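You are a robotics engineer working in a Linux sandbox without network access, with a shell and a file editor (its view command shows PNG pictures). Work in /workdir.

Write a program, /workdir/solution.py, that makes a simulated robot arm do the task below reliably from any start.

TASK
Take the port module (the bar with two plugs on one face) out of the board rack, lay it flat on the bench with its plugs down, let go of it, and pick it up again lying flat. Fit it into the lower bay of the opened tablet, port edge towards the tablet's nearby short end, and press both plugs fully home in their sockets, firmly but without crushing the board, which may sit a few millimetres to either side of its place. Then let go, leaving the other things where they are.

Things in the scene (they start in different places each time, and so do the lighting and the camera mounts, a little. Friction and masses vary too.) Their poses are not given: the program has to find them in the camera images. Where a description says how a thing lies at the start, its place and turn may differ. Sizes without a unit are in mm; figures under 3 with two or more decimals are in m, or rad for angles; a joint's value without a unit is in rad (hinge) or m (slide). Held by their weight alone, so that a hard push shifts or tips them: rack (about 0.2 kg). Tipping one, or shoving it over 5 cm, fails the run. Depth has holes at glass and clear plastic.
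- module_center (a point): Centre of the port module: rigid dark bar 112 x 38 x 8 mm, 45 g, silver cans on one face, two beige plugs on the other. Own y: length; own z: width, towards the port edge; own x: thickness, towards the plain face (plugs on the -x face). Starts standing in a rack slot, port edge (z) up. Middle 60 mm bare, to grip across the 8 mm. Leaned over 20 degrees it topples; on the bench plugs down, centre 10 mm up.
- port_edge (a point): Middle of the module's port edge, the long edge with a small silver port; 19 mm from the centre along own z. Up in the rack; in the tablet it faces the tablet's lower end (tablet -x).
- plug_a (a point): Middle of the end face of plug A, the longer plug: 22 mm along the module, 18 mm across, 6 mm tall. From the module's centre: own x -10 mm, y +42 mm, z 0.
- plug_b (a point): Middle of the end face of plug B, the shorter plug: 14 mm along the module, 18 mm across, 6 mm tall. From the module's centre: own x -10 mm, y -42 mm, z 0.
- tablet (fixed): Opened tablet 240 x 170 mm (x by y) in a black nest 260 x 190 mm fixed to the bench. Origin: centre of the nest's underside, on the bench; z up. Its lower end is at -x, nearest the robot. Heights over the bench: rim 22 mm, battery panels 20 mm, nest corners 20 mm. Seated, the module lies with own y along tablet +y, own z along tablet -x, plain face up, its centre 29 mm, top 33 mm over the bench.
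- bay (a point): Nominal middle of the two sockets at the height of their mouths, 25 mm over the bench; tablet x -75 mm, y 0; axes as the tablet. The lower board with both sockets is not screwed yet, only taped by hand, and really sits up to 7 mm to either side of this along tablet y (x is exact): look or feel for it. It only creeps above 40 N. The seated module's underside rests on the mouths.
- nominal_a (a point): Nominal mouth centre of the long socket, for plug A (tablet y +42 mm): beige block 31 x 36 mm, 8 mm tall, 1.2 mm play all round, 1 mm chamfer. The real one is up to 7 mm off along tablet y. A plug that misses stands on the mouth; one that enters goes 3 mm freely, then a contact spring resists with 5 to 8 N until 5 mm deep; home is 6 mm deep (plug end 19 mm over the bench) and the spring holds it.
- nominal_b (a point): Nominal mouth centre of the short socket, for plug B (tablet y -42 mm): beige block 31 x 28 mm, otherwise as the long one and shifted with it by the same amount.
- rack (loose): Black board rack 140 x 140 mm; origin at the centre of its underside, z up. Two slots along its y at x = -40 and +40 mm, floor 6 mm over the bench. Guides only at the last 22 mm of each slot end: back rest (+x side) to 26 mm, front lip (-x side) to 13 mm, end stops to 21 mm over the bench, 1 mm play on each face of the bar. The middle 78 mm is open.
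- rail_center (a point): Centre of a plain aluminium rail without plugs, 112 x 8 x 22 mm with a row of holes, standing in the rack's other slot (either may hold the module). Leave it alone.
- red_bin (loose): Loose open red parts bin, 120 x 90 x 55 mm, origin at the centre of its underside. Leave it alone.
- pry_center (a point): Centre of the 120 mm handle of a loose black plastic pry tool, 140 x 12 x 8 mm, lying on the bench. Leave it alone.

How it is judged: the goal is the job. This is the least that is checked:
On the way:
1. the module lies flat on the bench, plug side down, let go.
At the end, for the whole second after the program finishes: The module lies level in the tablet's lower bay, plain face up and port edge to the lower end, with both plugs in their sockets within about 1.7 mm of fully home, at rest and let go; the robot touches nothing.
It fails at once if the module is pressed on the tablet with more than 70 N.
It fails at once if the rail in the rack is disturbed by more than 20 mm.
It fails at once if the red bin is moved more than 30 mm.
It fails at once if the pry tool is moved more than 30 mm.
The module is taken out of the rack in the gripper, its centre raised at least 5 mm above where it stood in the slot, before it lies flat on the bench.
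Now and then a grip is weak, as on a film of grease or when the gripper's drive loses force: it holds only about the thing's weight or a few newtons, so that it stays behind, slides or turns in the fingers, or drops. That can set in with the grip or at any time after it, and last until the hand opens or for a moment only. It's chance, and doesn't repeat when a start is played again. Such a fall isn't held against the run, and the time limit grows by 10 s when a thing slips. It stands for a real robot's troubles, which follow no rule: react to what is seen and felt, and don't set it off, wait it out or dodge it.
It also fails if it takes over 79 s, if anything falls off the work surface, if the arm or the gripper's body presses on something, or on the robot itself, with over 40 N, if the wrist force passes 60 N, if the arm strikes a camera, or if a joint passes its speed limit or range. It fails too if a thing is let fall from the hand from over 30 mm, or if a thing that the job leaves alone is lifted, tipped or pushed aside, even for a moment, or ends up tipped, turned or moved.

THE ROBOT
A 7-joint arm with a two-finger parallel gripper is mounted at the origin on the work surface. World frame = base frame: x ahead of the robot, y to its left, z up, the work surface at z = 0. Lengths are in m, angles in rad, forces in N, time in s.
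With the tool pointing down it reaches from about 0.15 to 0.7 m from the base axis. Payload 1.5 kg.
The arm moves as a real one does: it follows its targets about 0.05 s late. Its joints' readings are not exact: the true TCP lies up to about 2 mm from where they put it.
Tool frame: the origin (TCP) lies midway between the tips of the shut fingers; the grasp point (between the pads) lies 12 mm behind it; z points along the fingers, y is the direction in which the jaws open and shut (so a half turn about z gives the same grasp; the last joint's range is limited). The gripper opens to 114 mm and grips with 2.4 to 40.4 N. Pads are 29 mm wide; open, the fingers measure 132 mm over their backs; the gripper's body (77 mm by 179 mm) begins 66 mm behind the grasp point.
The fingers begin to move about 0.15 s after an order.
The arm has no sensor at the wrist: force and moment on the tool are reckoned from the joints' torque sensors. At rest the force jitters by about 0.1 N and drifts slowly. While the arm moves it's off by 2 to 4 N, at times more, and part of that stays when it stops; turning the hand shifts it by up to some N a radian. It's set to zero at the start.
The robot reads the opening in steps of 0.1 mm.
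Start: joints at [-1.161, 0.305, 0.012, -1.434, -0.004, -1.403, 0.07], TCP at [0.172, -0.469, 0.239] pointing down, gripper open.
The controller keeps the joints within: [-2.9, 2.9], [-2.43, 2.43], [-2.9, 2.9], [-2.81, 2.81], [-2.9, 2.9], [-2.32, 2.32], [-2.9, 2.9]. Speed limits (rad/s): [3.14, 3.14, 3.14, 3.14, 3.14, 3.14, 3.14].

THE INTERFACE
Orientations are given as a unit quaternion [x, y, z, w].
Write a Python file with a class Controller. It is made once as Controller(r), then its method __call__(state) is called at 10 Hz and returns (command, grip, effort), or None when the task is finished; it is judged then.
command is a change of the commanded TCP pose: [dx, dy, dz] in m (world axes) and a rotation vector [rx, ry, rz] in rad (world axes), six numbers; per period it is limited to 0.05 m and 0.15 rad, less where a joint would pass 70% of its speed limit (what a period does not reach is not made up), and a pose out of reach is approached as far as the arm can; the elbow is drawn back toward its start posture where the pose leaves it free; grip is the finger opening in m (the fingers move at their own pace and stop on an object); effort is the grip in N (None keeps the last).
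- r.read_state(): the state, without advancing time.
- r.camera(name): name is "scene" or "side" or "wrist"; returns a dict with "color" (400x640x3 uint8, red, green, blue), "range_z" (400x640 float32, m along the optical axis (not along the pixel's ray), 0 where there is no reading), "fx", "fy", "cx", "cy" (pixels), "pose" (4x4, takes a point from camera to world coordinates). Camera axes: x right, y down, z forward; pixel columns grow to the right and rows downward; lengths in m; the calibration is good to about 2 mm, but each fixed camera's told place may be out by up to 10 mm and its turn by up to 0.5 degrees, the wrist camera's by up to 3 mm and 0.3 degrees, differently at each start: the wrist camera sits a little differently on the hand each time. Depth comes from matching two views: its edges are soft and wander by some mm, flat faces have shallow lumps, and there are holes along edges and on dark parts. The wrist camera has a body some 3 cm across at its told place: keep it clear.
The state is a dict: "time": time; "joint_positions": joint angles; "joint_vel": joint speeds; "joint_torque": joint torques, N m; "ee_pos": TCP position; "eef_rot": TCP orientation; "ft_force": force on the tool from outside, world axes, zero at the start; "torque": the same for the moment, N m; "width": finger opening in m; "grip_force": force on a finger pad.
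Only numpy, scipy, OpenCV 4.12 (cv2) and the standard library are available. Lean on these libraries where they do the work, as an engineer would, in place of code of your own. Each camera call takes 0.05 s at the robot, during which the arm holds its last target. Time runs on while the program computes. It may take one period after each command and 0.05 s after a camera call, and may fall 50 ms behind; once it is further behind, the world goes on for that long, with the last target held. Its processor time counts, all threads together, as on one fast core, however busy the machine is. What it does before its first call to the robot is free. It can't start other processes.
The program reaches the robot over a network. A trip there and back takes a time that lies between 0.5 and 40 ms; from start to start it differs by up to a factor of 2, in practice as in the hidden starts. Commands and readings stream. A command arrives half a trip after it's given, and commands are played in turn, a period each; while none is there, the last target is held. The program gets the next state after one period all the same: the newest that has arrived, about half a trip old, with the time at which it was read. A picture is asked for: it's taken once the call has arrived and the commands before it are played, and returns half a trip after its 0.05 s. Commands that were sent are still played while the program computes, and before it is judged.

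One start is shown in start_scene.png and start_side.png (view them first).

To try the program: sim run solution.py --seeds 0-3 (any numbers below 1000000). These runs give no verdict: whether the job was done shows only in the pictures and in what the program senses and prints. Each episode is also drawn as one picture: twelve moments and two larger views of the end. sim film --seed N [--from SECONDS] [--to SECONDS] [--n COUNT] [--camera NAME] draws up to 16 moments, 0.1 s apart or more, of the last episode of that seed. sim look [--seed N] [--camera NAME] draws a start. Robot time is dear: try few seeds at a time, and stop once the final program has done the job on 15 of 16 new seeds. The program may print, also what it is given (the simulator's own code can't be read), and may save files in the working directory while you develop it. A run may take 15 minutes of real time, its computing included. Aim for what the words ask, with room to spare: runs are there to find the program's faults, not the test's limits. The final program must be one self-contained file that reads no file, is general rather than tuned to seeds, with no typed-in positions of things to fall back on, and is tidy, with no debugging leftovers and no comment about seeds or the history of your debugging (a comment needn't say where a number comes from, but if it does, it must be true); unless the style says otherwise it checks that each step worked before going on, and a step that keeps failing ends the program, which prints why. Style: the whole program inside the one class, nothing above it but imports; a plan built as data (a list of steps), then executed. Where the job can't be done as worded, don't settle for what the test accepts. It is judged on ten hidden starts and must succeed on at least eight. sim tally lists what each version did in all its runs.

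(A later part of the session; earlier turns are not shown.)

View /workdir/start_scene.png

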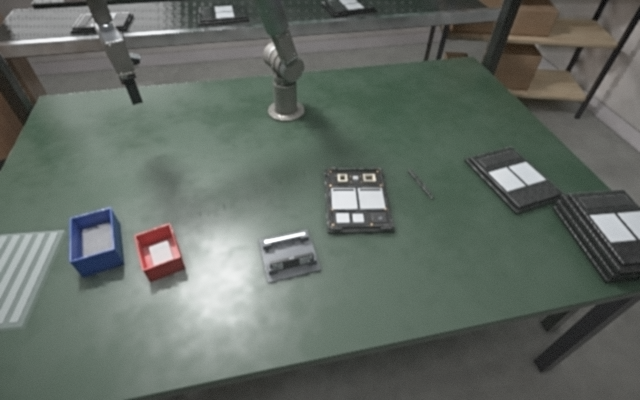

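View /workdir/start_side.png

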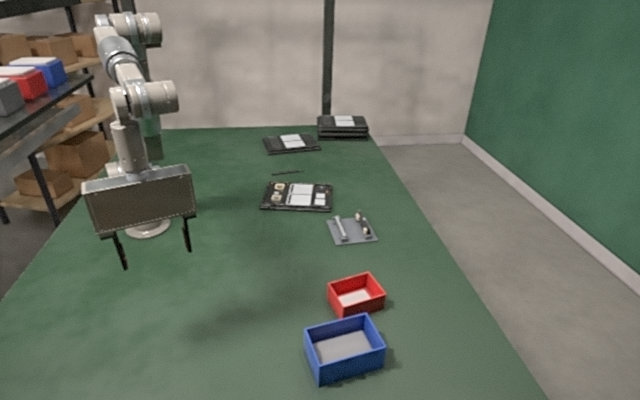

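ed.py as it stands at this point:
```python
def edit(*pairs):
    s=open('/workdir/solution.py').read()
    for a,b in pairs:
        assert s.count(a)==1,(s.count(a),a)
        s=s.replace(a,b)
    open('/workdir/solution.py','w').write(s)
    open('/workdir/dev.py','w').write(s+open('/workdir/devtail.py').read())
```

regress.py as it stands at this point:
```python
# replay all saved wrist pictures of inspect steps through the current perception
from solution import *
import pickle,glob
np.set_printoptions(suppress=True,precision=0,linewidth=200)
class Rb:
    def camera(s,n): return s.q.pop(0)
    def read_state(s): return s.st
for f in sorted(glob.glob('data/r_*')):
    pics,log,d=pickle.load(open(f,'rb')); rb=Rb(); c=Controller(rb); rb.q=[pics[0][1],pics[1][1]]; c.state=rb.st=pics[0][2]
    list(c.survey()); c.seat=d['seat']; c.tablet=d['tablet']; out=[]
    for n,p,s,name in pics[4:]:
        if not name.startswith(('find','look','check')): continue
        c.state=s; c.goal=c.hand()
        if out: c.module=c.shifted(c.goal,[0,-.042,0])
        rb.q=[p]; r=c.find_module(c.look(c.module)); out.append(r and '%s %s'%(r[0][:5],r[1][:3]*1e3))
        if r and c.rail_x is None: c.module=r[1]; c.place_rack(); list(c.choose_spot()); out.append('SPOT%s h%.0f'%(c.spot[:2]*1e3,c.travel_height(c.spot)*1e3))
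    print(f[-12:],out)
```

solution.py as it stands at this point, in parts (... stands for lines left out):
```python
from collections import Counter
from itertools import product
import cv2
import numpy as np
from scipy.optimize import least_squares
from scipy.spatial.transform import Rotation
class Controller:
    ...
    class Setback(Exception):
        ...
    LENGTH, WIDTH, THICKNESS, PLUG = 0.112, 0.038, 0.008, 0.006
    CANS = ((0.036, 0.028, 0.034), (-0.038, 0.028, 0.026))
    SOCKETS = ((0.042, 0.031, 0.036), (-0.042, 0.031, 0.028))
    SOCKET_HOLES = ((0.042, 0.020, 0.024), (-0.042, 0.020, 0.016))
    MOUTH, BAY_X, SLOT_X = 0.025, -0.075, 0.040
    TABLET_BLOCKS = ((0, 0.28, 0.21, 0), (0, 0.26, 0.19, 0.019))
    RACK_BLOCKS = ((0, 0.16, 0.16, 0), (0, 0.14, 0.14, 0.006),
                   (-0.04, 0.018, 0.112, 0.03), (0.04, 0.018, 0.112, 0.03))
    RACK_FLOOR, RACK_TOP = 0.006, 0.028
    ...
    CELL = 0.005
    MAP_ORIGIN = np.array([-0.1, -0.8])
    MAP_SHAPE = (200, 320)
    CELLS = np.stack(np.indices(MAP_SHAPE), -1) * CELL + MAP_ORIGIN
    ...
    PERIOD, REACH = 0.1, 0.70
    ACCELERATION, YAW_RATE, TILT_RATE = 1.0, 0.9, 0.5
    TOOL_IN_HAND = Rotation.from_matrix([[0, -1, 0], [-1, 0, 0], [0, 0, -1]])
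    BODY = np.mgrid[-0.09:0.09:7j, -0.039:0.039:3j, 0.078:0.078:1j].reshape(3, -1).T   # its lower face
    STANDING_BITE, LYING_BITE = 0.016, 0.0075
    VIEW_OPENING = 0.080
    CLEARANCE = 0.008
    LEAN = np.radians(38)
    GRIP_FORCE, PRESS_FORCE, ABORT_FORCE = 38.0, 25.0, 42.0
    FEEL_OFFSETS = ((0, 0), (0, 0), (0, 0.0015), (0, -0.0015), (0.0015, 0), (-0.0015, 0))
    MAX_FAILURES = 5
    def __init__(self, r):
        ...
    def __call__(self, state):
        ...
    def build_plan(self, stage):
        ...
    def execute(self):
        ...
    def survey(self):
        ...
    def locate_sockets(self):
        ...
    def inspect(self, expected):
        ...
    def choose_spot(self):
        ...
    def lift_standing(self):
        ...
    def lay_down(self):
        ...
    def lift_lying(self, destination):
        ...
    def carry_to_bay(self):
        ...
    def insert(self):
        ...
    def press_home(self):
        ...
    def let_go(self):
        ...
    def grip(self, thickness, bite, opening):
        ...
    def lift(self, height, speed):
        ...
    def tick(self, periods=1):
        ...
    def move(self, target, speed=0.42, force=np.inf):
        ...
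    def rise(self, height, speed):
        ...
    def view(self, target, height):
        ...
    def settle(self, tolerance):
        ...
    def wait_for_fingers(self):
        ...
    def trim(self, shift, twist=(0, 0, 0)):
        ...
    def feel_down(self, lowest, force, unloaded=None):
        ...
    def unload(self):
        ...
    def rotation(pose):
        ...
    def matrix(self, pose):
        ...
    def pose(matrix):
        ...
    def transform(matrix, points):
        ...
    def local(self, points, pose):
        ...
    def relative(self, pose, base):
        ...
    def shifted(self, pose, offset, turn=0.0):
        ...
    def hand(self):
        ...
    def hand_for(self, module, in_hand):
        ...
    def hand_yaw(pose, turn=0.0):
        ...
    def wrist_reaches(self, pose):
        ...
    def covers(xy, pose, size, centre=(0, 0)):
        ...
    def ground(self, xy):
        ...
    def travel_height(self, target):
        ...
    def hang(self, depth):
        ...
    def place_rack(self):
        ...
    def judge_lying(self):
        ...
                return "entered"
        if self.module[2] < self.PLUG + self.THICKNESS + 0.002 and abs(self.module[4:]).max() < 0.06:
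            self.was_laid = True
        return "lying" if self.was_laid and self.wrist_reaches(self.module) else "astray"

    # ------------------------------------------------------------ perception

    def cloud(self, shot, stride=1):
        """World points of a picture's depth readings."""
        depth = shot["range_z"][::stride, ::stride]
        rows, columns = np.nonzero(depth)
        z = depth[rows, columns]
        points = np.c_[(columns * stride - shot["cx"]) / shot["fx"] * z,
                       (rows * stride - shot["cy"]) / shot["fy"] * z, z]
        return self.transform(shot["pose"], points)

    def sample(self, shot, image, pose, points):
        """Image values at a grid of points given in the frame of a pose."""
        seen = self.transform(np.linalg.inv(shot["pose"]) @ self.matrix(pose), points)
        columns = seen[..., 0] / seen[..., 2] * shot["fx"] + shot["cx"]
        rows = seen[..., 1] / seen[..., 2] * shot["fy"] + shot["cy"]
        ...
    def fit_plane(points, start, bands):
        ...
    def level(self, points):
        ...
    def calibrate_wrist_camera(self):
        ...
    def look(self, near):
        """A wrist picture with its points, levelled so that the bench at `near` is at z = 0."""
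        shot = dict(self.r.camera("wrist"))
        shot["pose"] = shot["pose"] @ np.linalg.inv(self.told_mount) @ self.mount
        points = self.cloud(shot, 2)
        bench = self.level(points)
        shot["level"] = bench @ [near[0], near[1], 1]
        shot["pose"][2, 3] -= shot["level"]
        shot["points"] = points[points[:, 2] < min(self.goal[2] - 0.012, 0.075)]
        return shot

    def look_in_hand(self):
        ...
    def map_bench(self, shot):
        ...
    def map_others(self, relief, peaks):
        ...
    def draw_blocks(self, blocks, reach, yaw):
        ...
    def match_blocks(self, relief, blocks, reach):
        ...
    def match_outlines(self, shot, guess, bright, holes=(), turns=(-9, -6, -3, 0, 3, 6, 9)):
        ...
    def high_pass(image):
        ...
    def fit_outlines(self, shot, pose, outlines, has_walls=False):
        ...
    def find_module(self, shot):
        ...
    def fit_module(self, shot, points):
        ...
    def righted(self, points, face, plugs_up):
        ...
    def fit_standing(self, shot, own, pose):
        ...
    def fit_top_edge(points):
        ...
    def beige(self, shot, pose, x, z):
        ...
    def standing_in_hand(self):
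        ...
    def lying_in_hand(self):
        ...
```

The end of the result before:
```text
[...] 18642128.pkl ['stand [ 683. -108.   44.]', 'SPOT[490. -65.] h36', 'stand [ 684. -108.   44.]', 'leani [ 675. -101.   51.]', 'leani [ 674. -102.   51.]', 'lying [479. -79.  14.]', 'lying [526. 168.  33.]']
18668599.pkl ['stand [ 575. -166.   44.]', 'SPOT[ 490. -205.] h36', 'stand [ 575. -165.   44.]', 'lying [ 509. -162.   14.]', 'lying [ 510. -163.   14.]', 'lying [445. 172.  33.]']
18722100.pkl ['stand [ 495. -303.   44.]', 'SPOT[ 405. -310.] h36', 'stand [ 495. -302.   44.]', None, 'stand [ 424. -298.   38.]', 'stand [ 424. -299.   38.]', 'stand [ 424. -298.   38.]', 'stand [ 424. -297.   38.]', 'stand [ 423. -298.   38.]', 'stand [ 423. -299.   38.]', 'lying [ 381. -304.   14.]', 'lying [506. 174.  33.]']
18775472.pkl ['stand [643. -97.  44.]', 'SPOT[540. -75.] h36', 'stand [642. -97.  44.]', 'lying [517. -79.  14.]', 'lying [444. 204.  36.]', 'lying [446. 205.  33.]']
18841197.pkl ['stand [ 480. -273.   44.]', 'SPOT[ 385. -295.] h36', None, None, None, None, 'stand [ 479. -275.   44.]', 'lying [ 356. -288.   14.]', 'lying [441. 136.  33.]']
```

```bash
cd /workdir; cat > t2.py <<'E'
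from solution import *
import pickle
class Rb:
    def camera(s,n): return s.q.pop(0)
    def read_state(s): return s.st
class C(Controller):
    def fit_module(s,shot,p):
        r=super().fit_module(shot,p); print(len(p),cv2.minAreaRect(np.float32(p[:,:2])),r); return r
pics,log,d=pickle.load(open('data/r_1799218722100.pkl','rb')); rb=Rb(); c=C(rb); rb.q=[pics[0][1],pics[1][1]]; c.state=rb.st=pics[0][2]
list(c.survey()); c.rack=d['rack']; c.rail_x=d['rail_x']; print(c.rack,c.rail_x)
c.state=pics[7][2]; c.goal=c.hand(); c.module=c.shifted(c.goal,[0,-.042,0]); rb.q=[pics[7][1]]; c.find_module(c.look(c.module))
print(c.ground(np.array([[.424,y] for y in np.arange(-.36,-.24,.01)])))
E
python3 t2.py
```

```text
[ 0.5338803  -0.31179744  0.         -0.24585739  0.          0.        ] 0.04
845 ((0.44142213463783264, -0.2624555826187134), (0.18704280257225037, 0.05734546110033989), 64.50545501708984) None
[0. 0. 0. 0. 0. 0. 0. 0. 0. 0. 0. 0.]
```

```bash
cd /workdir; python3 - <<'E'
from ed import edit
edit(('''    def cloud(self, shot, stride=1):
        """World points of a picture's depth readings."""
        depth = shot["range_z"][::stride, ::stride]
        rows, columns = np.nonzero(depth)
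        z = depth[rows, columns]
        points = np.c_[(columns * stride - shot["cx"]) / shot["fx"] * z,
                       (rows * stride - shot["cy"]) / shot["fy"] * z, z]
        return self.transform(shot["pose"], points)
''','''    def cloud(self, shot, stride=1, ceiling=np.inf):
        """Points of a picture's depth readings, without things above `ceiling` and their soft edges."""
        z = shot["range_z"][::stride, ::stride]
        rows, columns = np.indices(z.shape) * stride
        points = self.transform(shot["pose"], np.dstack([(columns - shot["cx"]) / shot["fx"] * z,
                                                         (rows - shot["cy"]) / shot["fy"] * z, z]))
        above = cv2.dilate(np.uint8((z > 0) & (points[..., 2] > ceiling)), np.ones((7, 7), np.uint8))
        return points[(z > 0) & (above == 0)]
'''),
('''        points = self.cloud(shot, 2)
        bench = self.level(points)
''','''        shot["points"] = self.cloud(shot, 2, ceiling=self.goal[2] - 0.01)
        bench = self.level(shot["points"])
'''),
('''        shot["points"] = points[points[:, 2] < min(self.goal[2] - 0.012, 0.075)]
''',''))
E
python3 regress.py | cut -c1-260 | tail -5; python3 regress.py | grep -c None; cat solution.py
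```

```text
18642128.pkl ['stand [ 683. -108.   44.]', 'SPOT[490. -65.] h36', 'stand [ 684. -108.   44.]', 'leani [ 675. -101.   51.]', 'leani [ 674. -102.   51.]', 'lying [479. -79.  14.]', 'lying [526. 168.  33.]']
18668599.pkl ['stand [ 575. -166.   44.]', 'SPOT[ 490. -205.] h36', 'stand [ 575. -165.   44.]', 'lying [ 509. -162.   14.]', 'lying [ 510. -163.   14.]', 'lying [445. 172.  33.]']
18722100.pkl ['stand [ 495. -303.   44.]', 'SPOT[ 405. -310.] h36', 'stand [ 495. -302.   44.]', 'stand [ 424. -298.   38.]', 'stand [ 424. -298.   38.]', 'stand [ 424. -299.   38.]', 'stand [ 424. -298.   38.]', 'stand [ 424. -297.   38.]', 'stand [ 423. -298
18775472.pkl ['stand [643. -97.  44.]', 'SPOT[540. -75.] h36', 'stand [642. -97.  44.]', 'lying [517. -79.  14.]', 'lying [444. 204.  36.]', 'lying [446. 205.  33.]']
18841197.pkl ['stand [ 480. -273.   44.]', 'SPOT[ 385. -295.] h36', None, None, None, None, 'stand [ 479. -275.   44.]', 'lying [ 356. -288.   14.]', 'lying [441. 136.  33.]']
1
from collections import Counter
from itertools import product

import cv2
import numpy as np
from scipy.optimize import least_squares
from scipy.spatial.transform import Rotation


class Controller:
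    """Takes the port module from its rack, topples it onto its plugs and seats it in the tablet.

    A pose is [x, y, z, yaw, turn about y, turn about x] (m, rad).
    Hand frame: origin at the TCP, x along the jaws, z up the fingers; the camera is on the -y side.
    Module frame: origin in the middle of the uppermost face, y along the bar, and -x towards
    the plugs (standing) or the port edge (lying). Gripping lines the two frames up.
    """

    class Setback(Exception):
        """A step did not have the result it should have."""

    # Things (m). Outlines are (centre y, size x, size y); blocks are (centre x, size x, size y, top).
    LENGTH, WIDTH, THICKNESS, PLUG = 0.112, 0.038, 0.008, 0.006
    CANS = ((0.036, 0.028, 0.034), (-0.038, 0.028, 0.026))
    SOCKETS = ((0.042, 0.031, 0.036), (-0.042, 0.031, 0.028))
    SOCKET_HOLES = ((0.042, 0.020, 0.024), (-0.042, 0.020, 0.016))
    MOUTH, BAY_X, SLOT_X = 0.025, -0.075, 0.040
    TABLET_BLOCKS = ((0, 0.28, 0.21, 0), (0, 0.26, 0.19, 0.019))
    RACK_BLOCKS = ((0, 0.16, 0.16, 0), (0, 0.14, 0.14, 0.006),
                   (-0.04, 0.018, 0.112, 0.03), (0.04, 0.018, 0.112, 0.03))
    RACK_FLOOR, RACK_TOP = 0.006, 0.028

    # Height map of the bench.
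    CELL = 0.005
    MAP_ORIGIN = np.array([-0.1, -0.8])
    MAP_SHAPE = (200, 320)
    CELLS = np.stack(np.indices(MAP_SHAPE), -1) * CELL + MAP_ORIGIN

    # Handling (m, rad, N, s).
    PERIOD, REACH = 0.1, 0.70
    ACCELERATION, YAW_RATE, TILT_RATE = 1.0, 0.9, 0.5
    TOOL_IN_HAND = Rotation.from_matrix([[0, -1, 0], [-1, 0, 0], [0, 0, -1]])
    BODY = np.mgrid[-0.09:0.09:7j, -0.039:0.039:3j, 0.078:0.078:1j].reshape(3, -1).T   # its lower face
    STANDING_BITE, LYING_BITE = 0.016, 0.0075
    VIEW_OPENING = 0.080
    CLEARANCE = 0.008
    LEAN = np.radians(38)
    GRIP_FORCE, PRESS_FORCE, ABORT_FORCE = 38.0, 25.0, 42.0
    FEEL_OFFSETS = ((0, 0), (0, 0), (0, 0.0015), (0, -0.0015), (0.0015, 0), (-0.0015, 0))
    MAX_FAILURES = 5

    def __init__(self, r):
        self.r = r
        self.state = None
        self.stage = "start"
        self.goal = None                  # hand pose wanted
        self.sent = None                  # position and rotation the arm is believed to aim at
        self.opening = 0.114
        self.held = None                  # finger opening to watch while the module is gripped
        self.lifted = False
        self.was_laid = False
        self.told_mount = self.mount = None   # wrist camera in the hand frame, as told and as corrected
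        self.bay_level = 0.0              # height at which the wrist camera sees the bench at the bay
        self.others = self.unseen = None  # maps: height of the other things, and cells out of sight
        self.tablet = self.rack = self.seat = self.module = self.spot = None
        self.rail_x = None                # the rail's slot, in the rack frame
        self.surroundings = None          # points last seen around the module
        self.in_hand = None
        self.commands = self.execute()

    def __call__(self, state):
        self.state = state
        return next(self.commands, None)

    # ------------------------------------------------------------------ plan

    def build_plan(self, stage):
        """The list of steps (name, action, arguments...) that leads on from a stage."""
        routes = {
            "start": ("surveyed", [
                ("survey the bench", self.survey)]),
            "surveyed": ("standing", [
                ("locate the sockets", self.locate_sockets),
                ("find the module in the rack", self.inspect, "standing")]),
            "standing": ("gripped upright", [
                ("choose a free spot", self.choose_spot),
                ("grip the standing module", self.grip, self.THICKNESS, self.STANDING_BITE, 0.034)]),
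            "leaning": ("gripped upright", [
                ("choose a free spot", self.choose_spot),
                ("right the leaning module", self.grip, self.THICKNESS, self.STANDING_BITE + 0.003, 0.074)]),
            "gripped upright": ("lying", [
                ("lift the standing module", self.lift_standing),
                ("lay the module down", self.lay_down),
                ("check that it lies flat", self.inspect, "lying")]),
            "lying": ("seated", [
                ("grip the lying module", self.grip, self.WIDTH, self.LYING_BITE, 0.052),
                ("lift the lying module", self.lift_lying, "seat"),
                ("carry it to the bay", self.carry_to_bay),
                ("insert the plugs", self.insert),
                ("let go in the bay", self.let_go),
                ("check that it is seated", self.inspect, "seated")]),
            "astray": ("lying", [
                ("choose a free spot", self.choose_spot),
                ("grip the stray module", self.grip, self.WIDTH, self.LYING_BITE, 0.052),
                ("lift the stray module", self.lift_lying, "spot"),
                ("set it on the bench", self.let_go),
                ("check that it lies flat", self.inspect, "lying")]),
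            "entered": ("seated", [
                ("press it home", self.press_home),
                ("check that it is home", self.inspect, "seated")]),
            "unknown": (None, [
                ("free the hand", self.let_go),
                ("look for the module", self.inspect, None)]),
        }
        plan = []
        while stage in routes:
            stage, steps = routes[stage]
            plan += steps
        return plan

    def execute(self):
        """Runs the plan, and builds a new one from the stage seen whenever a step fails."""
        failures = Counter()
        while self.stage != "seated":
            plan = self.build_plan(self.stage)
            if not plan:
                print(f"Stopped: the module is {self.stage}, and no plan leads on from there.")
                return
            for name, action, *arguments in plan:
                try:
                    yield from action(*arguments)
                except self.Setback as why:
                    self.held = None
                    failures[name] += 1
                    print(f"{self.state['time']:.1f} s: could not {name}: {why}")
                    if failures[name] >= self.MAX_FAILURES:
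                        print(f"Stopped: '{name}' failed {failures[name]} times.")
                        return
                    break
        print(f"Done at {self.state['time']:.1f} s: the module is seated.")

    # ----------------------------------------------------------------- steps

    def survey(self):
        """Calibrates the wrist camera and finds tablet and rack roughly in the scene camera."""
        self.goal = self.hand()
        self.sent = (self.goal[:3].copy(), self.rotation(self.goal))
        self.calibrate_wrist_camera()
        relief, peaks, self.unseen = self.map_bench(self.r.camera("scene"))
        self.tablet, tablet_misfit = self.match_blocks(relief, self.TABLET_BLOCKS, 0.18)
        self.rack, rack_misfit = self.match_blocks(relief, self.RACK_BLOCKS, 0.115)
        self.others = self.map_others(relief, peaks)
        yield from self.tick()
        if tablet_misfit > 0.15 or rack_misfit > 0.55:
            raise self.Setback("the tablet or the rack is not to be seen")
        self.module = self.rack.copy()
        self.seat = self.shifted(self.tablet, [self.BAY_X, 0, self.MOUTH + self.THICKNESS])
        self.stage = "surveyed"

    def locate_sockets(self):
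        """Measures the sockets from above, a second time when lined up with them."""
        mouths = self.shifted(self.seat, [0, 0, -self.THICKNESS])
        for height in (0.11, 0.07):
            yield from self.view(mouths, height)
            shot = self.look(mouths)
            mouths, score = self.match_outlines(shot, mouths, self.SOCKETS, self.SOCKET_HOLES)
            mouths, share = self.fit_outlines(shot, mouths, self.SOCKETS, has_walls=True)
            if score < 0.35 or share < 0.5:
                raise self.Setback("the sockets are not recognised")
        self.bay_level = shot["level"]
        self.seat = self.shifted(mouths, [0, 0, self.THICKNESS])
        self.tablet = self.shifted(mouths, [-self.BAY_X, 0, -self.MOUTH])

    def inspect(self, expected):
        """Finds the module with the wrist camera and sets the stage from how it lies."""
        self.stage = "unknown"
        self.opening = self.VIEW_OPENING
        heights = [0.075, 0.16, 0.26] if expected in ("lying", "seated") else [0.14, 0.26]
        for _ in range(4):
            height = heights.pop(0)
            aim = self.module
            yield from self.view(aim, height)
            found = self.find_module(self.look(aim))
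            if found:
                posture, self.module = found
                off = self.relative(self.module, aim)
                if height < 0.1 and np.hypot(off[0], off[1]) < 0.02:
                    break
                heights = [0.085, 0.16]
            elif not heights:
                break
        if not found:
            raise self.Setback("the module is not to be seen")
        if self.rail_x is None and posture == "standing":
            self.place_rack()
        self.stage = self.judge_lying() if posture == "lying" else posture
        if expected not in (None, self.stage):
            raise self.Setback(f"the module is {self.stage}")

    def choose_spot(self):
        """Picks the nearest place with room for the module and for the hand leaning over it.

        The lean is kept oblique to the arm: leaning straight out would line the hand up with the
        forearm, where the wrist is singular.
        """
        cells = self.CELLS
        taken = (self.unseen | (self.ground(cells) > 0)).astype(np.float32)
        travel = (np.linalg.norm(cells - self.module[:2], axis=-1)
                  + 0.4 * np.linalg.norm(cells - self.seat[:2], axis=-1))
        radius = np.linalg.norm(cells, axis=-1)
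        bearing = np.arctan2(cells[..., 1], cells[..., 0])
        room = ((-0.025, 0.13, 0.16, 1), (-0.075, 0.15, 0.12, 1))
        best = np.inf
        for yaw in np.radians(np.arange(-15, 91, 15)):
            blocked = cv2.filter2D(taken, -1, self.draw_blocks(room, 0.18, yaw)[0]) > 0.5
            wrist = cells - 0.3 * np.sin(self.LEAN) * np.array([np.cos(yaw), np.sin(yaw)])
            usable = (~blocked & (radius > 0.3) & (radius < 0.65) & (yaw - bearing > 0.65)
                      & (yaw - bearing < 1.1) & (np.linalg.norm(wrist, axis=-1) > 0.31))
            cost = np.where(usable, travel + 0.08 * abs(yaw - self.seat[3]), np.inf)
            cell = np.unravel_index(cost.argmin(), cost.shape)
            if cost[cell] < best:
                best, self.spot = cost[cell], np.r_[cells[cell], 0, yaw, 0, 0]
        yield from self.tick()
        if np.isinf(best):
            raise self.Setback("there is no room on the bench")

    def lift_standing(self):
        """Lifts the module clear of the rack and looks how far it hangs below the fingers."""
        clear = self.travel_height(self.spot)
        yield from self.lift(max(clear + self.hang(self.WIDTH), self.goal[2] + 0.012), speed=0.055)
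        yield from self.tick(2)
        self.in_hand = self.standing_in_hand()
        if clear + self.hang(self.WIDTH) > self.goal[2] + 0.002:
            yield from self.rise(clear + self.hang(self.WIDTH), speed=0.08)

    def lay_down(self):
        """Stands the module on the bench leaning towards its plugs, and lets it sink onto them."""
        leaning = self.spot + [0, 0, 0, 0, -self.LEAN, 0]
        leaning = self.shifted(leaning, [self.THICKNESS / 2, 0, self.WIDTH])
        touch = self.hand_for(leaning, self.in_hand)
        yield from self.move(np.r_[touch[:2], self.goal[2], touch[3:]], speed=0.2)
        yield from self.move(touch + [0, 0, 0.006, 0, 0, 0], speed=0.1)
        yield from self.tick(2)
        yield from self.feel_down(touch[2] - 0.003, 3.5)
        yield from self.unload()
        self.held, self.lifted = None, False
        for self.opening in (0.011, 0.015, 0.019, 0.023, 0.026):
            yield from self.tick()
        yield from self.tick(2)
        yield from self.move(self.shifted(self.goal, [0, 0, 0.035]), speed=0.06)
        self.module = self.shifted(self.spot, [-0.02, 0, self.PLUG + self.THICKNESS])

    def lift_lying(self, destination):
        clear = self.travel_height(self.seat if destination == "seat" else self.spot)
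        height = clear + self.hang(self.THICKNESS + self.PLUG)
        yield from self.lift(max(height, self.goal[2] + 0.012), speed=0.08)

    def carry_to_bay(self):
        over = self.hand_for(self.seat, self.in_hand)
        yield from self.move(np.r_[over[:2], self.goal[2], over[3:]], speed=0.3)
        yield from self.tick(2)

    def insert(self):
        """Lowers the plugs into the sockets, feeling about if they stand on the mouths."""
        for offset in self.FEEL_OFFSETS:
            self.in_hand = self.lying_in_hand()
            home = self.hand_for(self.shifted(self.seat, [*offset, 0]), self.in_hand)
            yield from self.move(home + [0, 0, self.PLUG + 0.004, 0, 0, 0], speed=0.06)
            yield from self.settle(0.0006)
            unloaded = self.state["ft_force"][2]
            yield from self.feel_down(home[2] - 0.001, 9.0, unloaded)
            yield from self.tick(2)
            if self.hand()[2] - home[2] < self.PLUG - 0.002:
                break
            yield from self.move(home + [0, 0, self.PLUG + 0.004, 0, 0, 0], speed=0.04)
            yield from self.tick(2)
        else:
            raise self.Setback("the plugs do not find the sockets")
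        self.held, self.lifted, self.module = None, False, self.seat.copy()
        yield from self.feel_down(home[2] - 0.002, self.PRESS_FORCE, unloaded)
        yield from self.tick(3)
< truncated lines 288-590 >
...    low = points[abs(points[:, 2]) < 0.03][::5]
        if self.stage != "start":
            low = low[self.ground(low[:, :2]) == 0]
        if len(low) < 100:
            raise self.Setback("the bench is not to be seen")
        bench = self.fit_plane(low, [0, 0, np.percentile(low[:, 2], 20)], (0.008, 0.005, 0.003, 0.002))
        points[:, 2] -= points[:, :2] @ bench[:2] + bench[2]
        return bench

    def calibrate_wrist_camera(self):
        """Corrects the camera's place on the hand so that it sees the open pads symmetrically."""
        shot = self.r.camera("wrist")
        self.state = self.r.read_state()
        self.told_mount = np.linalg.inv(self.matrix(self.hand())) @ shot["pose"]
        self.mount = self.told_mount.copy()
        x, y, z = self.cloud(dict(shot, pose=self.mount)).T
        pads = x[(abs(y) < 0.01) & (z > 0.005) & (z < 0.03)]
        if min((pads > 0).sum(), (pads < 0).sum()) > 50:
            self.mount[0, 3] -= (np.median(pads[pads > 0]) + np.median(pads[pads < 0])) / 2

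    def look(self, near):
        """A wrist picture with its points, levelled so that the bench at `near` is at z = 0."""
        shot = dict(self.r.camera("wrist"))
        shot["pose"] = shot["pose"] @ np.linalg.inv(self.told_mount) @ self.mount
        shot["points"] = self.cloud(shot, 2, ceiling=self.goal[2] - 0.01)
        bench = self.level(shot["points"])
        shot["level"] = bench @ [near[0], near[1], 1]
        shot["pose"][2, 3] -= shot["level"]
        return shot

    def look_in_hand(self):
        """A wrist picture with its points in the hand frame, levelled like that of the sockets."""
        shot = dict(self.r.camera("wrist"), pose=self.mount.copy())
        shot["pose"][2, 3] -= self.bay_level
        shot["points"] = self.cloud(shot, 2)
        return shot

    def map_bench(self, shot):
        """Maps of the bench: mean height, greatest height, and the cells without a reading."""
        points = self.cloud(shot)
        cell = np.rint((points[:, :2] - self.MAP_ORIGIN) / self.CELL).astype(int)
        keep = ((cell >= 0) & (cell < self.MAP_SHAPE)).all(1) & (points[:, 2] > -0.03) & (points[:, 2] < 0.12)
        points, index = points[keep], np.ravel_multi_index(cell[keep].T, self.MAP_SHAPE)
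        self.level(points)
        total, count = (cv2.GaussianBlur(np.bincount(index, weights, np.prod(self.MAP_SHAPE))
                                         .reshape(self.MAP_SHAPE).astype(np.float32), (0, 0), 0.7)
                        for weights in (points[:, 2], None))
        peaks = np.zeros(self.MAP_SHAPE)
        np.maximum.at(peaks.reshape(-1), index, points[:, 2])
        return total / np.maximum(count, 1e-3), peaks, count < 0.05

    def map_others(self, relief, peaks):
        """Heights of all things but tablet and rack, widened by the scene camera's error."""
        heights = np.select([relief > 0.012, relief > 0.0045], [np.maximum(peaks, relief), relief])
        heights[self.covers(self.CELLS, self.tablet, (0.30, 0.23))] = 0
        heights[self.covers(self.CELLS, self.rack, (0.18, 0.18))] = 0
        return cv2.dilate(np.float32(heights), np.ones((7, 7), np.uint8))

    def draw_blocks(self, blocks, reach, yaw):
        """Height template of a set of blocks at a yaw, and the mask of the cells it covers."""
        half = int(reach / self.CELL)
        xy = np.stack(np.mgrid[-half:half + 1, -half:half + 1], -1) * self.CELL
        template, mask = np.zeros((2, *xy.shape[:2]), np.float32)
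        for x, size_x, size_y, top in blocks:
            inside = self.covers(xy, np.array([0, 0, 0, yaw]), (size_x, size_y), (x, 0))
            template[inside], mask[inside] = top, 1
        return template, mask

    def match_blocks(self, relief, blocks, reach):
        """The pose, facing away from the robot, at which blocks fit the height map best."""
        fits = []
        for yaw in np.radians(np.arange(-90, 90, 6)):
            template, mask = self.draw_blocks(blocks, reach, yaw)
            template = cv2.GaussianBlur(template, (0, 0), 1)
            misfit = cv2.matchTemplate(relief, template, cv2.TM_SQDIFF, mask=mask)
            least, _, corner, _ = cv2.minMaxLoc(misfit)
            centre = self.MAP_ORIGIN + (np.array(corner[::-1]) + len(template) // 2) * self.CELL
            fits.append((np.r_[centre, 0, yaw, 0, 0], least / (mask * template ** 2).sum()))
        return min(fits, key=lambda fit: fit[1])

    def match_outlines(self, shot, guess, bright, holes=(), turns=(-9, -6, -3, 0, 3, 6, 9)):
        """Searches about a pose for bright rectangles on dark; returns the pose and its score."""
        half, search = np.array([18, 62 if holes else 55]), 25
        grid = np.stack(np.meshgrid(*(np.arange(-n, n + 1) * 0.001 for n in half + search), [0.0],
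                                    indexing="ij"), -1)[:, :, 0]
        inner = grid[search:-search, search:-search, :2]
        template = np.zeros(inner.shape[:2], np.float32)
        for outlines, value in ((bright, 1), (holes, 0)):
            for y, *size in outlines:
                template[self.covers(inner, np.zeros(4), size, (0, y))] = value
        grey = np.float32(cv2.cvtColor(shot["color"], cv2.COLOR_RGB2GRAY))
        template = self.high_pass(template)
        matches = []
        for turn in np.radians(turns):
            turned = self.shifted(guess, [0, 0, 0], turn)
            top_view = self.high_pass(self.sample(shot, grey, turned, grid))
            scores = cv2.matchTemplate(top_view, template, cv2.TM_CCOEFF_NORMED)
            _, score, _, (y, x) = cv2.minMaxLoc(scores)
            matches.append((self.shifted(turned, [(x - search) * 0.001, (y - search) * 0.001, 0]), score))
        return max(matches, key=lambda match: match[1])

    @staticmethod
    def high_pass(image):
        """Keeps edges and drops the broad changes in brightness that glare causes."""
        return cv2.GaussianBlur(image, (0, 0), 0.8) - cv2.GaussianBlur(image, (0, 0), 3)

    def fit_outlines(self, shot, pose, outlines, has_walls=False):
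        """Refines a pose on the edges of bright rectangles; returns it and the share of edges that fit.

        Of blocks with walls, only the edges whose wall is hidden from the camera are used.
        """
        camera = self.local(shot["pose"][:3, 3], pose)
        sites, normals = [], []
        for y, size_x, size_y in outlines:
            half = np.array([size_x, size_y, 0]) / 2
            for normal in np.array([[1, 0, 0], [-1, 0, 0], [0, 1, 0], [0, -1, 0]]):
                middle = [0, y, 0] + normal * half
                if not has_walls or normal @ (camera - middle) < 0:
                    sites += [middle + np.cross(normal, [0, 0, 1]) * half * t for t in np.linspace(-0.7, 0.7, 6)]
                    normals += [normal] * 6
        sites, normals = np.array(sites), np.array(normals)
        tangents = np.cross(normals, [0, 0, 1])
        terms = np.c_[normals[:, :2], np.cross(sites, normals)[:, 2], np.ones(len(sites))]
        grey = np.float32(cv2.cvtColor(shot["color"], cv2.COLOR_RGB2GRAY))
        for reach in (0.003, 0.0015):
            across = np.arange(-reach, reach, 0.0001)
            lines = sites[:, None] + normals[:, None] * across[:, None]
            profiles = np.mean([self.sample(shot, grey, pose, lines + tangents[:, None] * along)
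                                for along in np.linspace(-0.0015, 0.0015, 5)], axis=0)
            fall = -np.gradient(cv2.GaussianBlur(profiles, (13, 1), 2), axis=1)
            clear = fall.max(1) > 1.5
            if clear.sum() < 8:
                return pose, 0.0
            offsets = across[fall.argmax(1)]
            fit = least_squares(lambda p: (terms[clear] @ p - offsets[clear]) * 1000, np.zeros(4),
                                loss="soft_l1", f_scale=0.15)
            pose = self.shifted(pose, [fit.x[0], fit.x[1], 0], fit.x[2])
        return pose, (abs(fit.fun) < 0.4).sum() / len(sites)

    def find_module(self, shot):
        """The posture and pose of the bar that stands out from the known ground, or None."""
        points = shot["points"]
        points = points[np.linalg.norm(points[:, :2] - self.module[:2], axis=1) < 0.2]
        ground = self.ground(points[:, :2])
        is_raised = (points[:, 2] > ground + 0.005) & (ground < self.RACK_TOP + 0.005)
        raised = points[is_raised]
        if len(raised) < 50:
            return None
        cell = ((raised[:, :2] - raised[:, :2].min(0)) / 0.003).astype(int)
        occupied = np.zeros(cell.max(0) + 1, np.uint8)
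        occupied[tuple(cell.T)] = 1
        labels = cv2.connectedComponents(cv2.dilate(occupied, np.ones((2, 2), np.uint8)))[1][tuple(cell.T)]
        clusters = [labels == label for label, count in Counter(labels).items() if count >= 50]
        clusters.sort(key=lambda cluster: np.linalg.norm(raised[cluster, :2].mean(0) - self.module[:2]))
        for cluster in clusters:
            found = self.fit_module(shot, raised[cluster])
            if found:
                self.surroundings = np.vstack([points[~is_raised], raised[~cluster]])
                return found
        return None

    def fit_module(self, shot, points):
        """The posture and pose of a cluster of points, or None if it is not the module."""
        centre, size, angle = cv2.minAreaRect(np.float32(points[:, :2]))
        if not 0.065 < max(size) < 0.135:
            return None
        yaw = np.radians(angle) + (np.pi / 2 if size[0] > size[1] else 0)
        yaw += np.pi * (np.cos(yaw - self.module[3]) < 0)
        pose = np.r_[centre, 0, yaw, 0, 0]
        own = self.local(points, pose)
        middle = own[abs(own[:, 1]) < 0.025]
        if len(middle) < 20:
            return None
        if np.ptp(np.percentile(middle[:, 0], [3, 97])) < 0.018:
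            return self.fit_standing(shot, own, pose) if max(size) > 0.095 else None
        plane = self.fit_plane(middle, [0, 0, np.median(middle[:, 2])], (0.02, 0.004, 0.002))
        plane = self.fit_plane(own, plane, (0.002, 0.0015, 0.001))
        pose[2], pose[4], pose[5] = plane[2], -np.arctan(plane[0]), np.arctan(plane[1] / np.hypot(1, plane[0]))
        fitted, score = self.match_outlines(shot, pose, self.CANS, turns=(-4, 0, 4, 176, 180, 184))
        fitted, share = self.fit_outlines(shot, fitted, self.CANS)
        cans_up = score > 0.35 and share > 0.5
        plugs_up = not cans_up and self.beige(shot, pose, 0, self.PLUG) > 12
        if abs(pose[4]) > np.radians(42):
            return "leaning", self.righted(points, pose, plugs_up)
        if cans_up:
            return "lying", fitted
        if max(size) < 0.1:
            return None
        return "lying with its plugs up" if plugs_up else "in an unclear posture", pose

    def righted(self, points, face, plugs_up):
        """The pose that a leaning module, seen by a broad face, has when tipped upright on its foot."""
        if face[4] > 0:
            face = self.shifted(face, [0, 0, 0], np.pi)
        uphill, _, out = self.local(points, face).T
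        crest = np.percentile(uphill[abs(out) <= max(0.002, abs(out).min())], 98)
        foot = self.shifted(face, [crest - self.WIDTH, 0, -self.THICKNESS])
        return self.shifted(np.r_[foot[:4], 0, 0], [-self.THICKNESS / 2, 0, self.WIDTH], np.pi * (not plugs_up))

    def fit_standing(self, shot, own, pose):
        """Fits the top edge of the standing module and tells on which side its plugs are."""
        edge = self.fit_top_edge(own)
        if edge is None or edge[2] < self.WIDTH - 0.006:
            return None
        pose = self.pose(self.matrix(pose) @ self.matrix(edge))
        if self.beige(shot, pose, 0.007, -0.01) > self.beige(shot, pose, -0.007, -0.01):
            pose = self.shifted(pose, [0, 0, 0], np.pi)
        return "standing", pose

    @staticmethod
    def fit_top_edge(points):
        """Pose of the ridge that runs roughly along y through the points, or None."""
        band = np.rint(points[:, 1] / 0.004)
        crest = np.array([(b * 0.004, np.percentile(points[band == b, 2], 75)) for b in np.unique(band)])
        if len(crest) < 6:
            return None
        first, second = np.triu_indices(len(crest), 2)
        slope = np.median((crest[first, 1] - crest[second, 1]) / (crest[first, 0] - crest[second, 0]))
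        height = np.median(crest[:, 1] - slope * crest[:, 0])
        top = points[abs(points[:, 2] - height - slope * points[:, 1]) < 0.003]
        if len(top) < 20:
            return None
        drift, x = np.polyfit(top[:, 1], top[:, 0], 1)
        y = np.percentile(top[:, 1], [0.5, 99.5]).mean()
        return np.array([x + drift * y, y, height + slope * y, -np.arctan(drift), 0, np.arctan(slope)])

    def beige(self, shot, pose, x, z):
        """How much redder than blue the picture is where the plugs would be, at a given x and z."""
        patches = np.array([[[x + dx, y + dy, z] for dx in (-0.001, 0, 0.001) for dy in (-0.004, 0, 0.004)]
                            for y, *_ in self.SOCKETS])
        colour = self.sample(shot, shot["color"], pose, patches).astype(float)
        return np.mean(colour[..., 0] - colour[..., 2])

    def standing_in_hand(self):
        """Pose in the hand of the module gripped across its thickness."""
        points = self.look_in_hand()["points"]
        x, y, z = points.T
        edge = self.fit_top_edge(points[(abs(x) < 0.0025) & (y > -0.05) & (y < -0.016) & (z > -0.02) & (z < 0.05)])
        if edge is None:
            raise self.Setback("the module is not seen in the hand")
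        tilt = edge[5] if abs(edge[5]) > 0.05 else 0.0
        held = np.array([0, 0, edge[2] - edge[1] * np.tan(tilt), 0, 0, tilt])
        return self.shifted(held, [0, 0, 0], self.in_hand[3])

    def lying_in_hand(self):
        """Pose in the hand of the module gripped across its width, measured on its cans."""
        shot = self.look_in_hand()
        x, y, z = shot["points"].T
        face = shot["points"][(abs(x) < 0.011) & (y > -0.048) & (y < 0.035) & (abs(z - self.LYING_BITE) < 0.015)]
        if len(face) < 100:
            raise self.Setback("the module is not seen in the hand")
        plane = self.fit_plane(face, [0, 0, np.median(face[:, 2])], (0.01, 0.003, 0.0015))
        held = np.array([0, 0, plane[2], 0, 0, np.arctan(plane[1])])
        fitted, score = self.match_outlines(shot, held, self.CANS, turns=(0,))
        fitted, share = self.fit_outlines(shot, fitted, self.CANS)
        if score > 0.35 and share > 0.5:
            held = fitted
        else:                             # glare hides the cans: go by the near end, seen in depth
            x, y, z = self.local(shot["points"], held).T
            along = y[(abs(x) < 0.011) & (abs(z) < 0.003)]
            held[1] = np.percentile(along, 0.5) + self.LENGTH / 2 if len(along) else np.inf
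        if abs(held[5]) > 0.12 or abs(held[1]) > 0.008 or not 0.002 < held[2] < 0.012:
            raise self.Setback("the module has shifted in the fingers")
        return held
```

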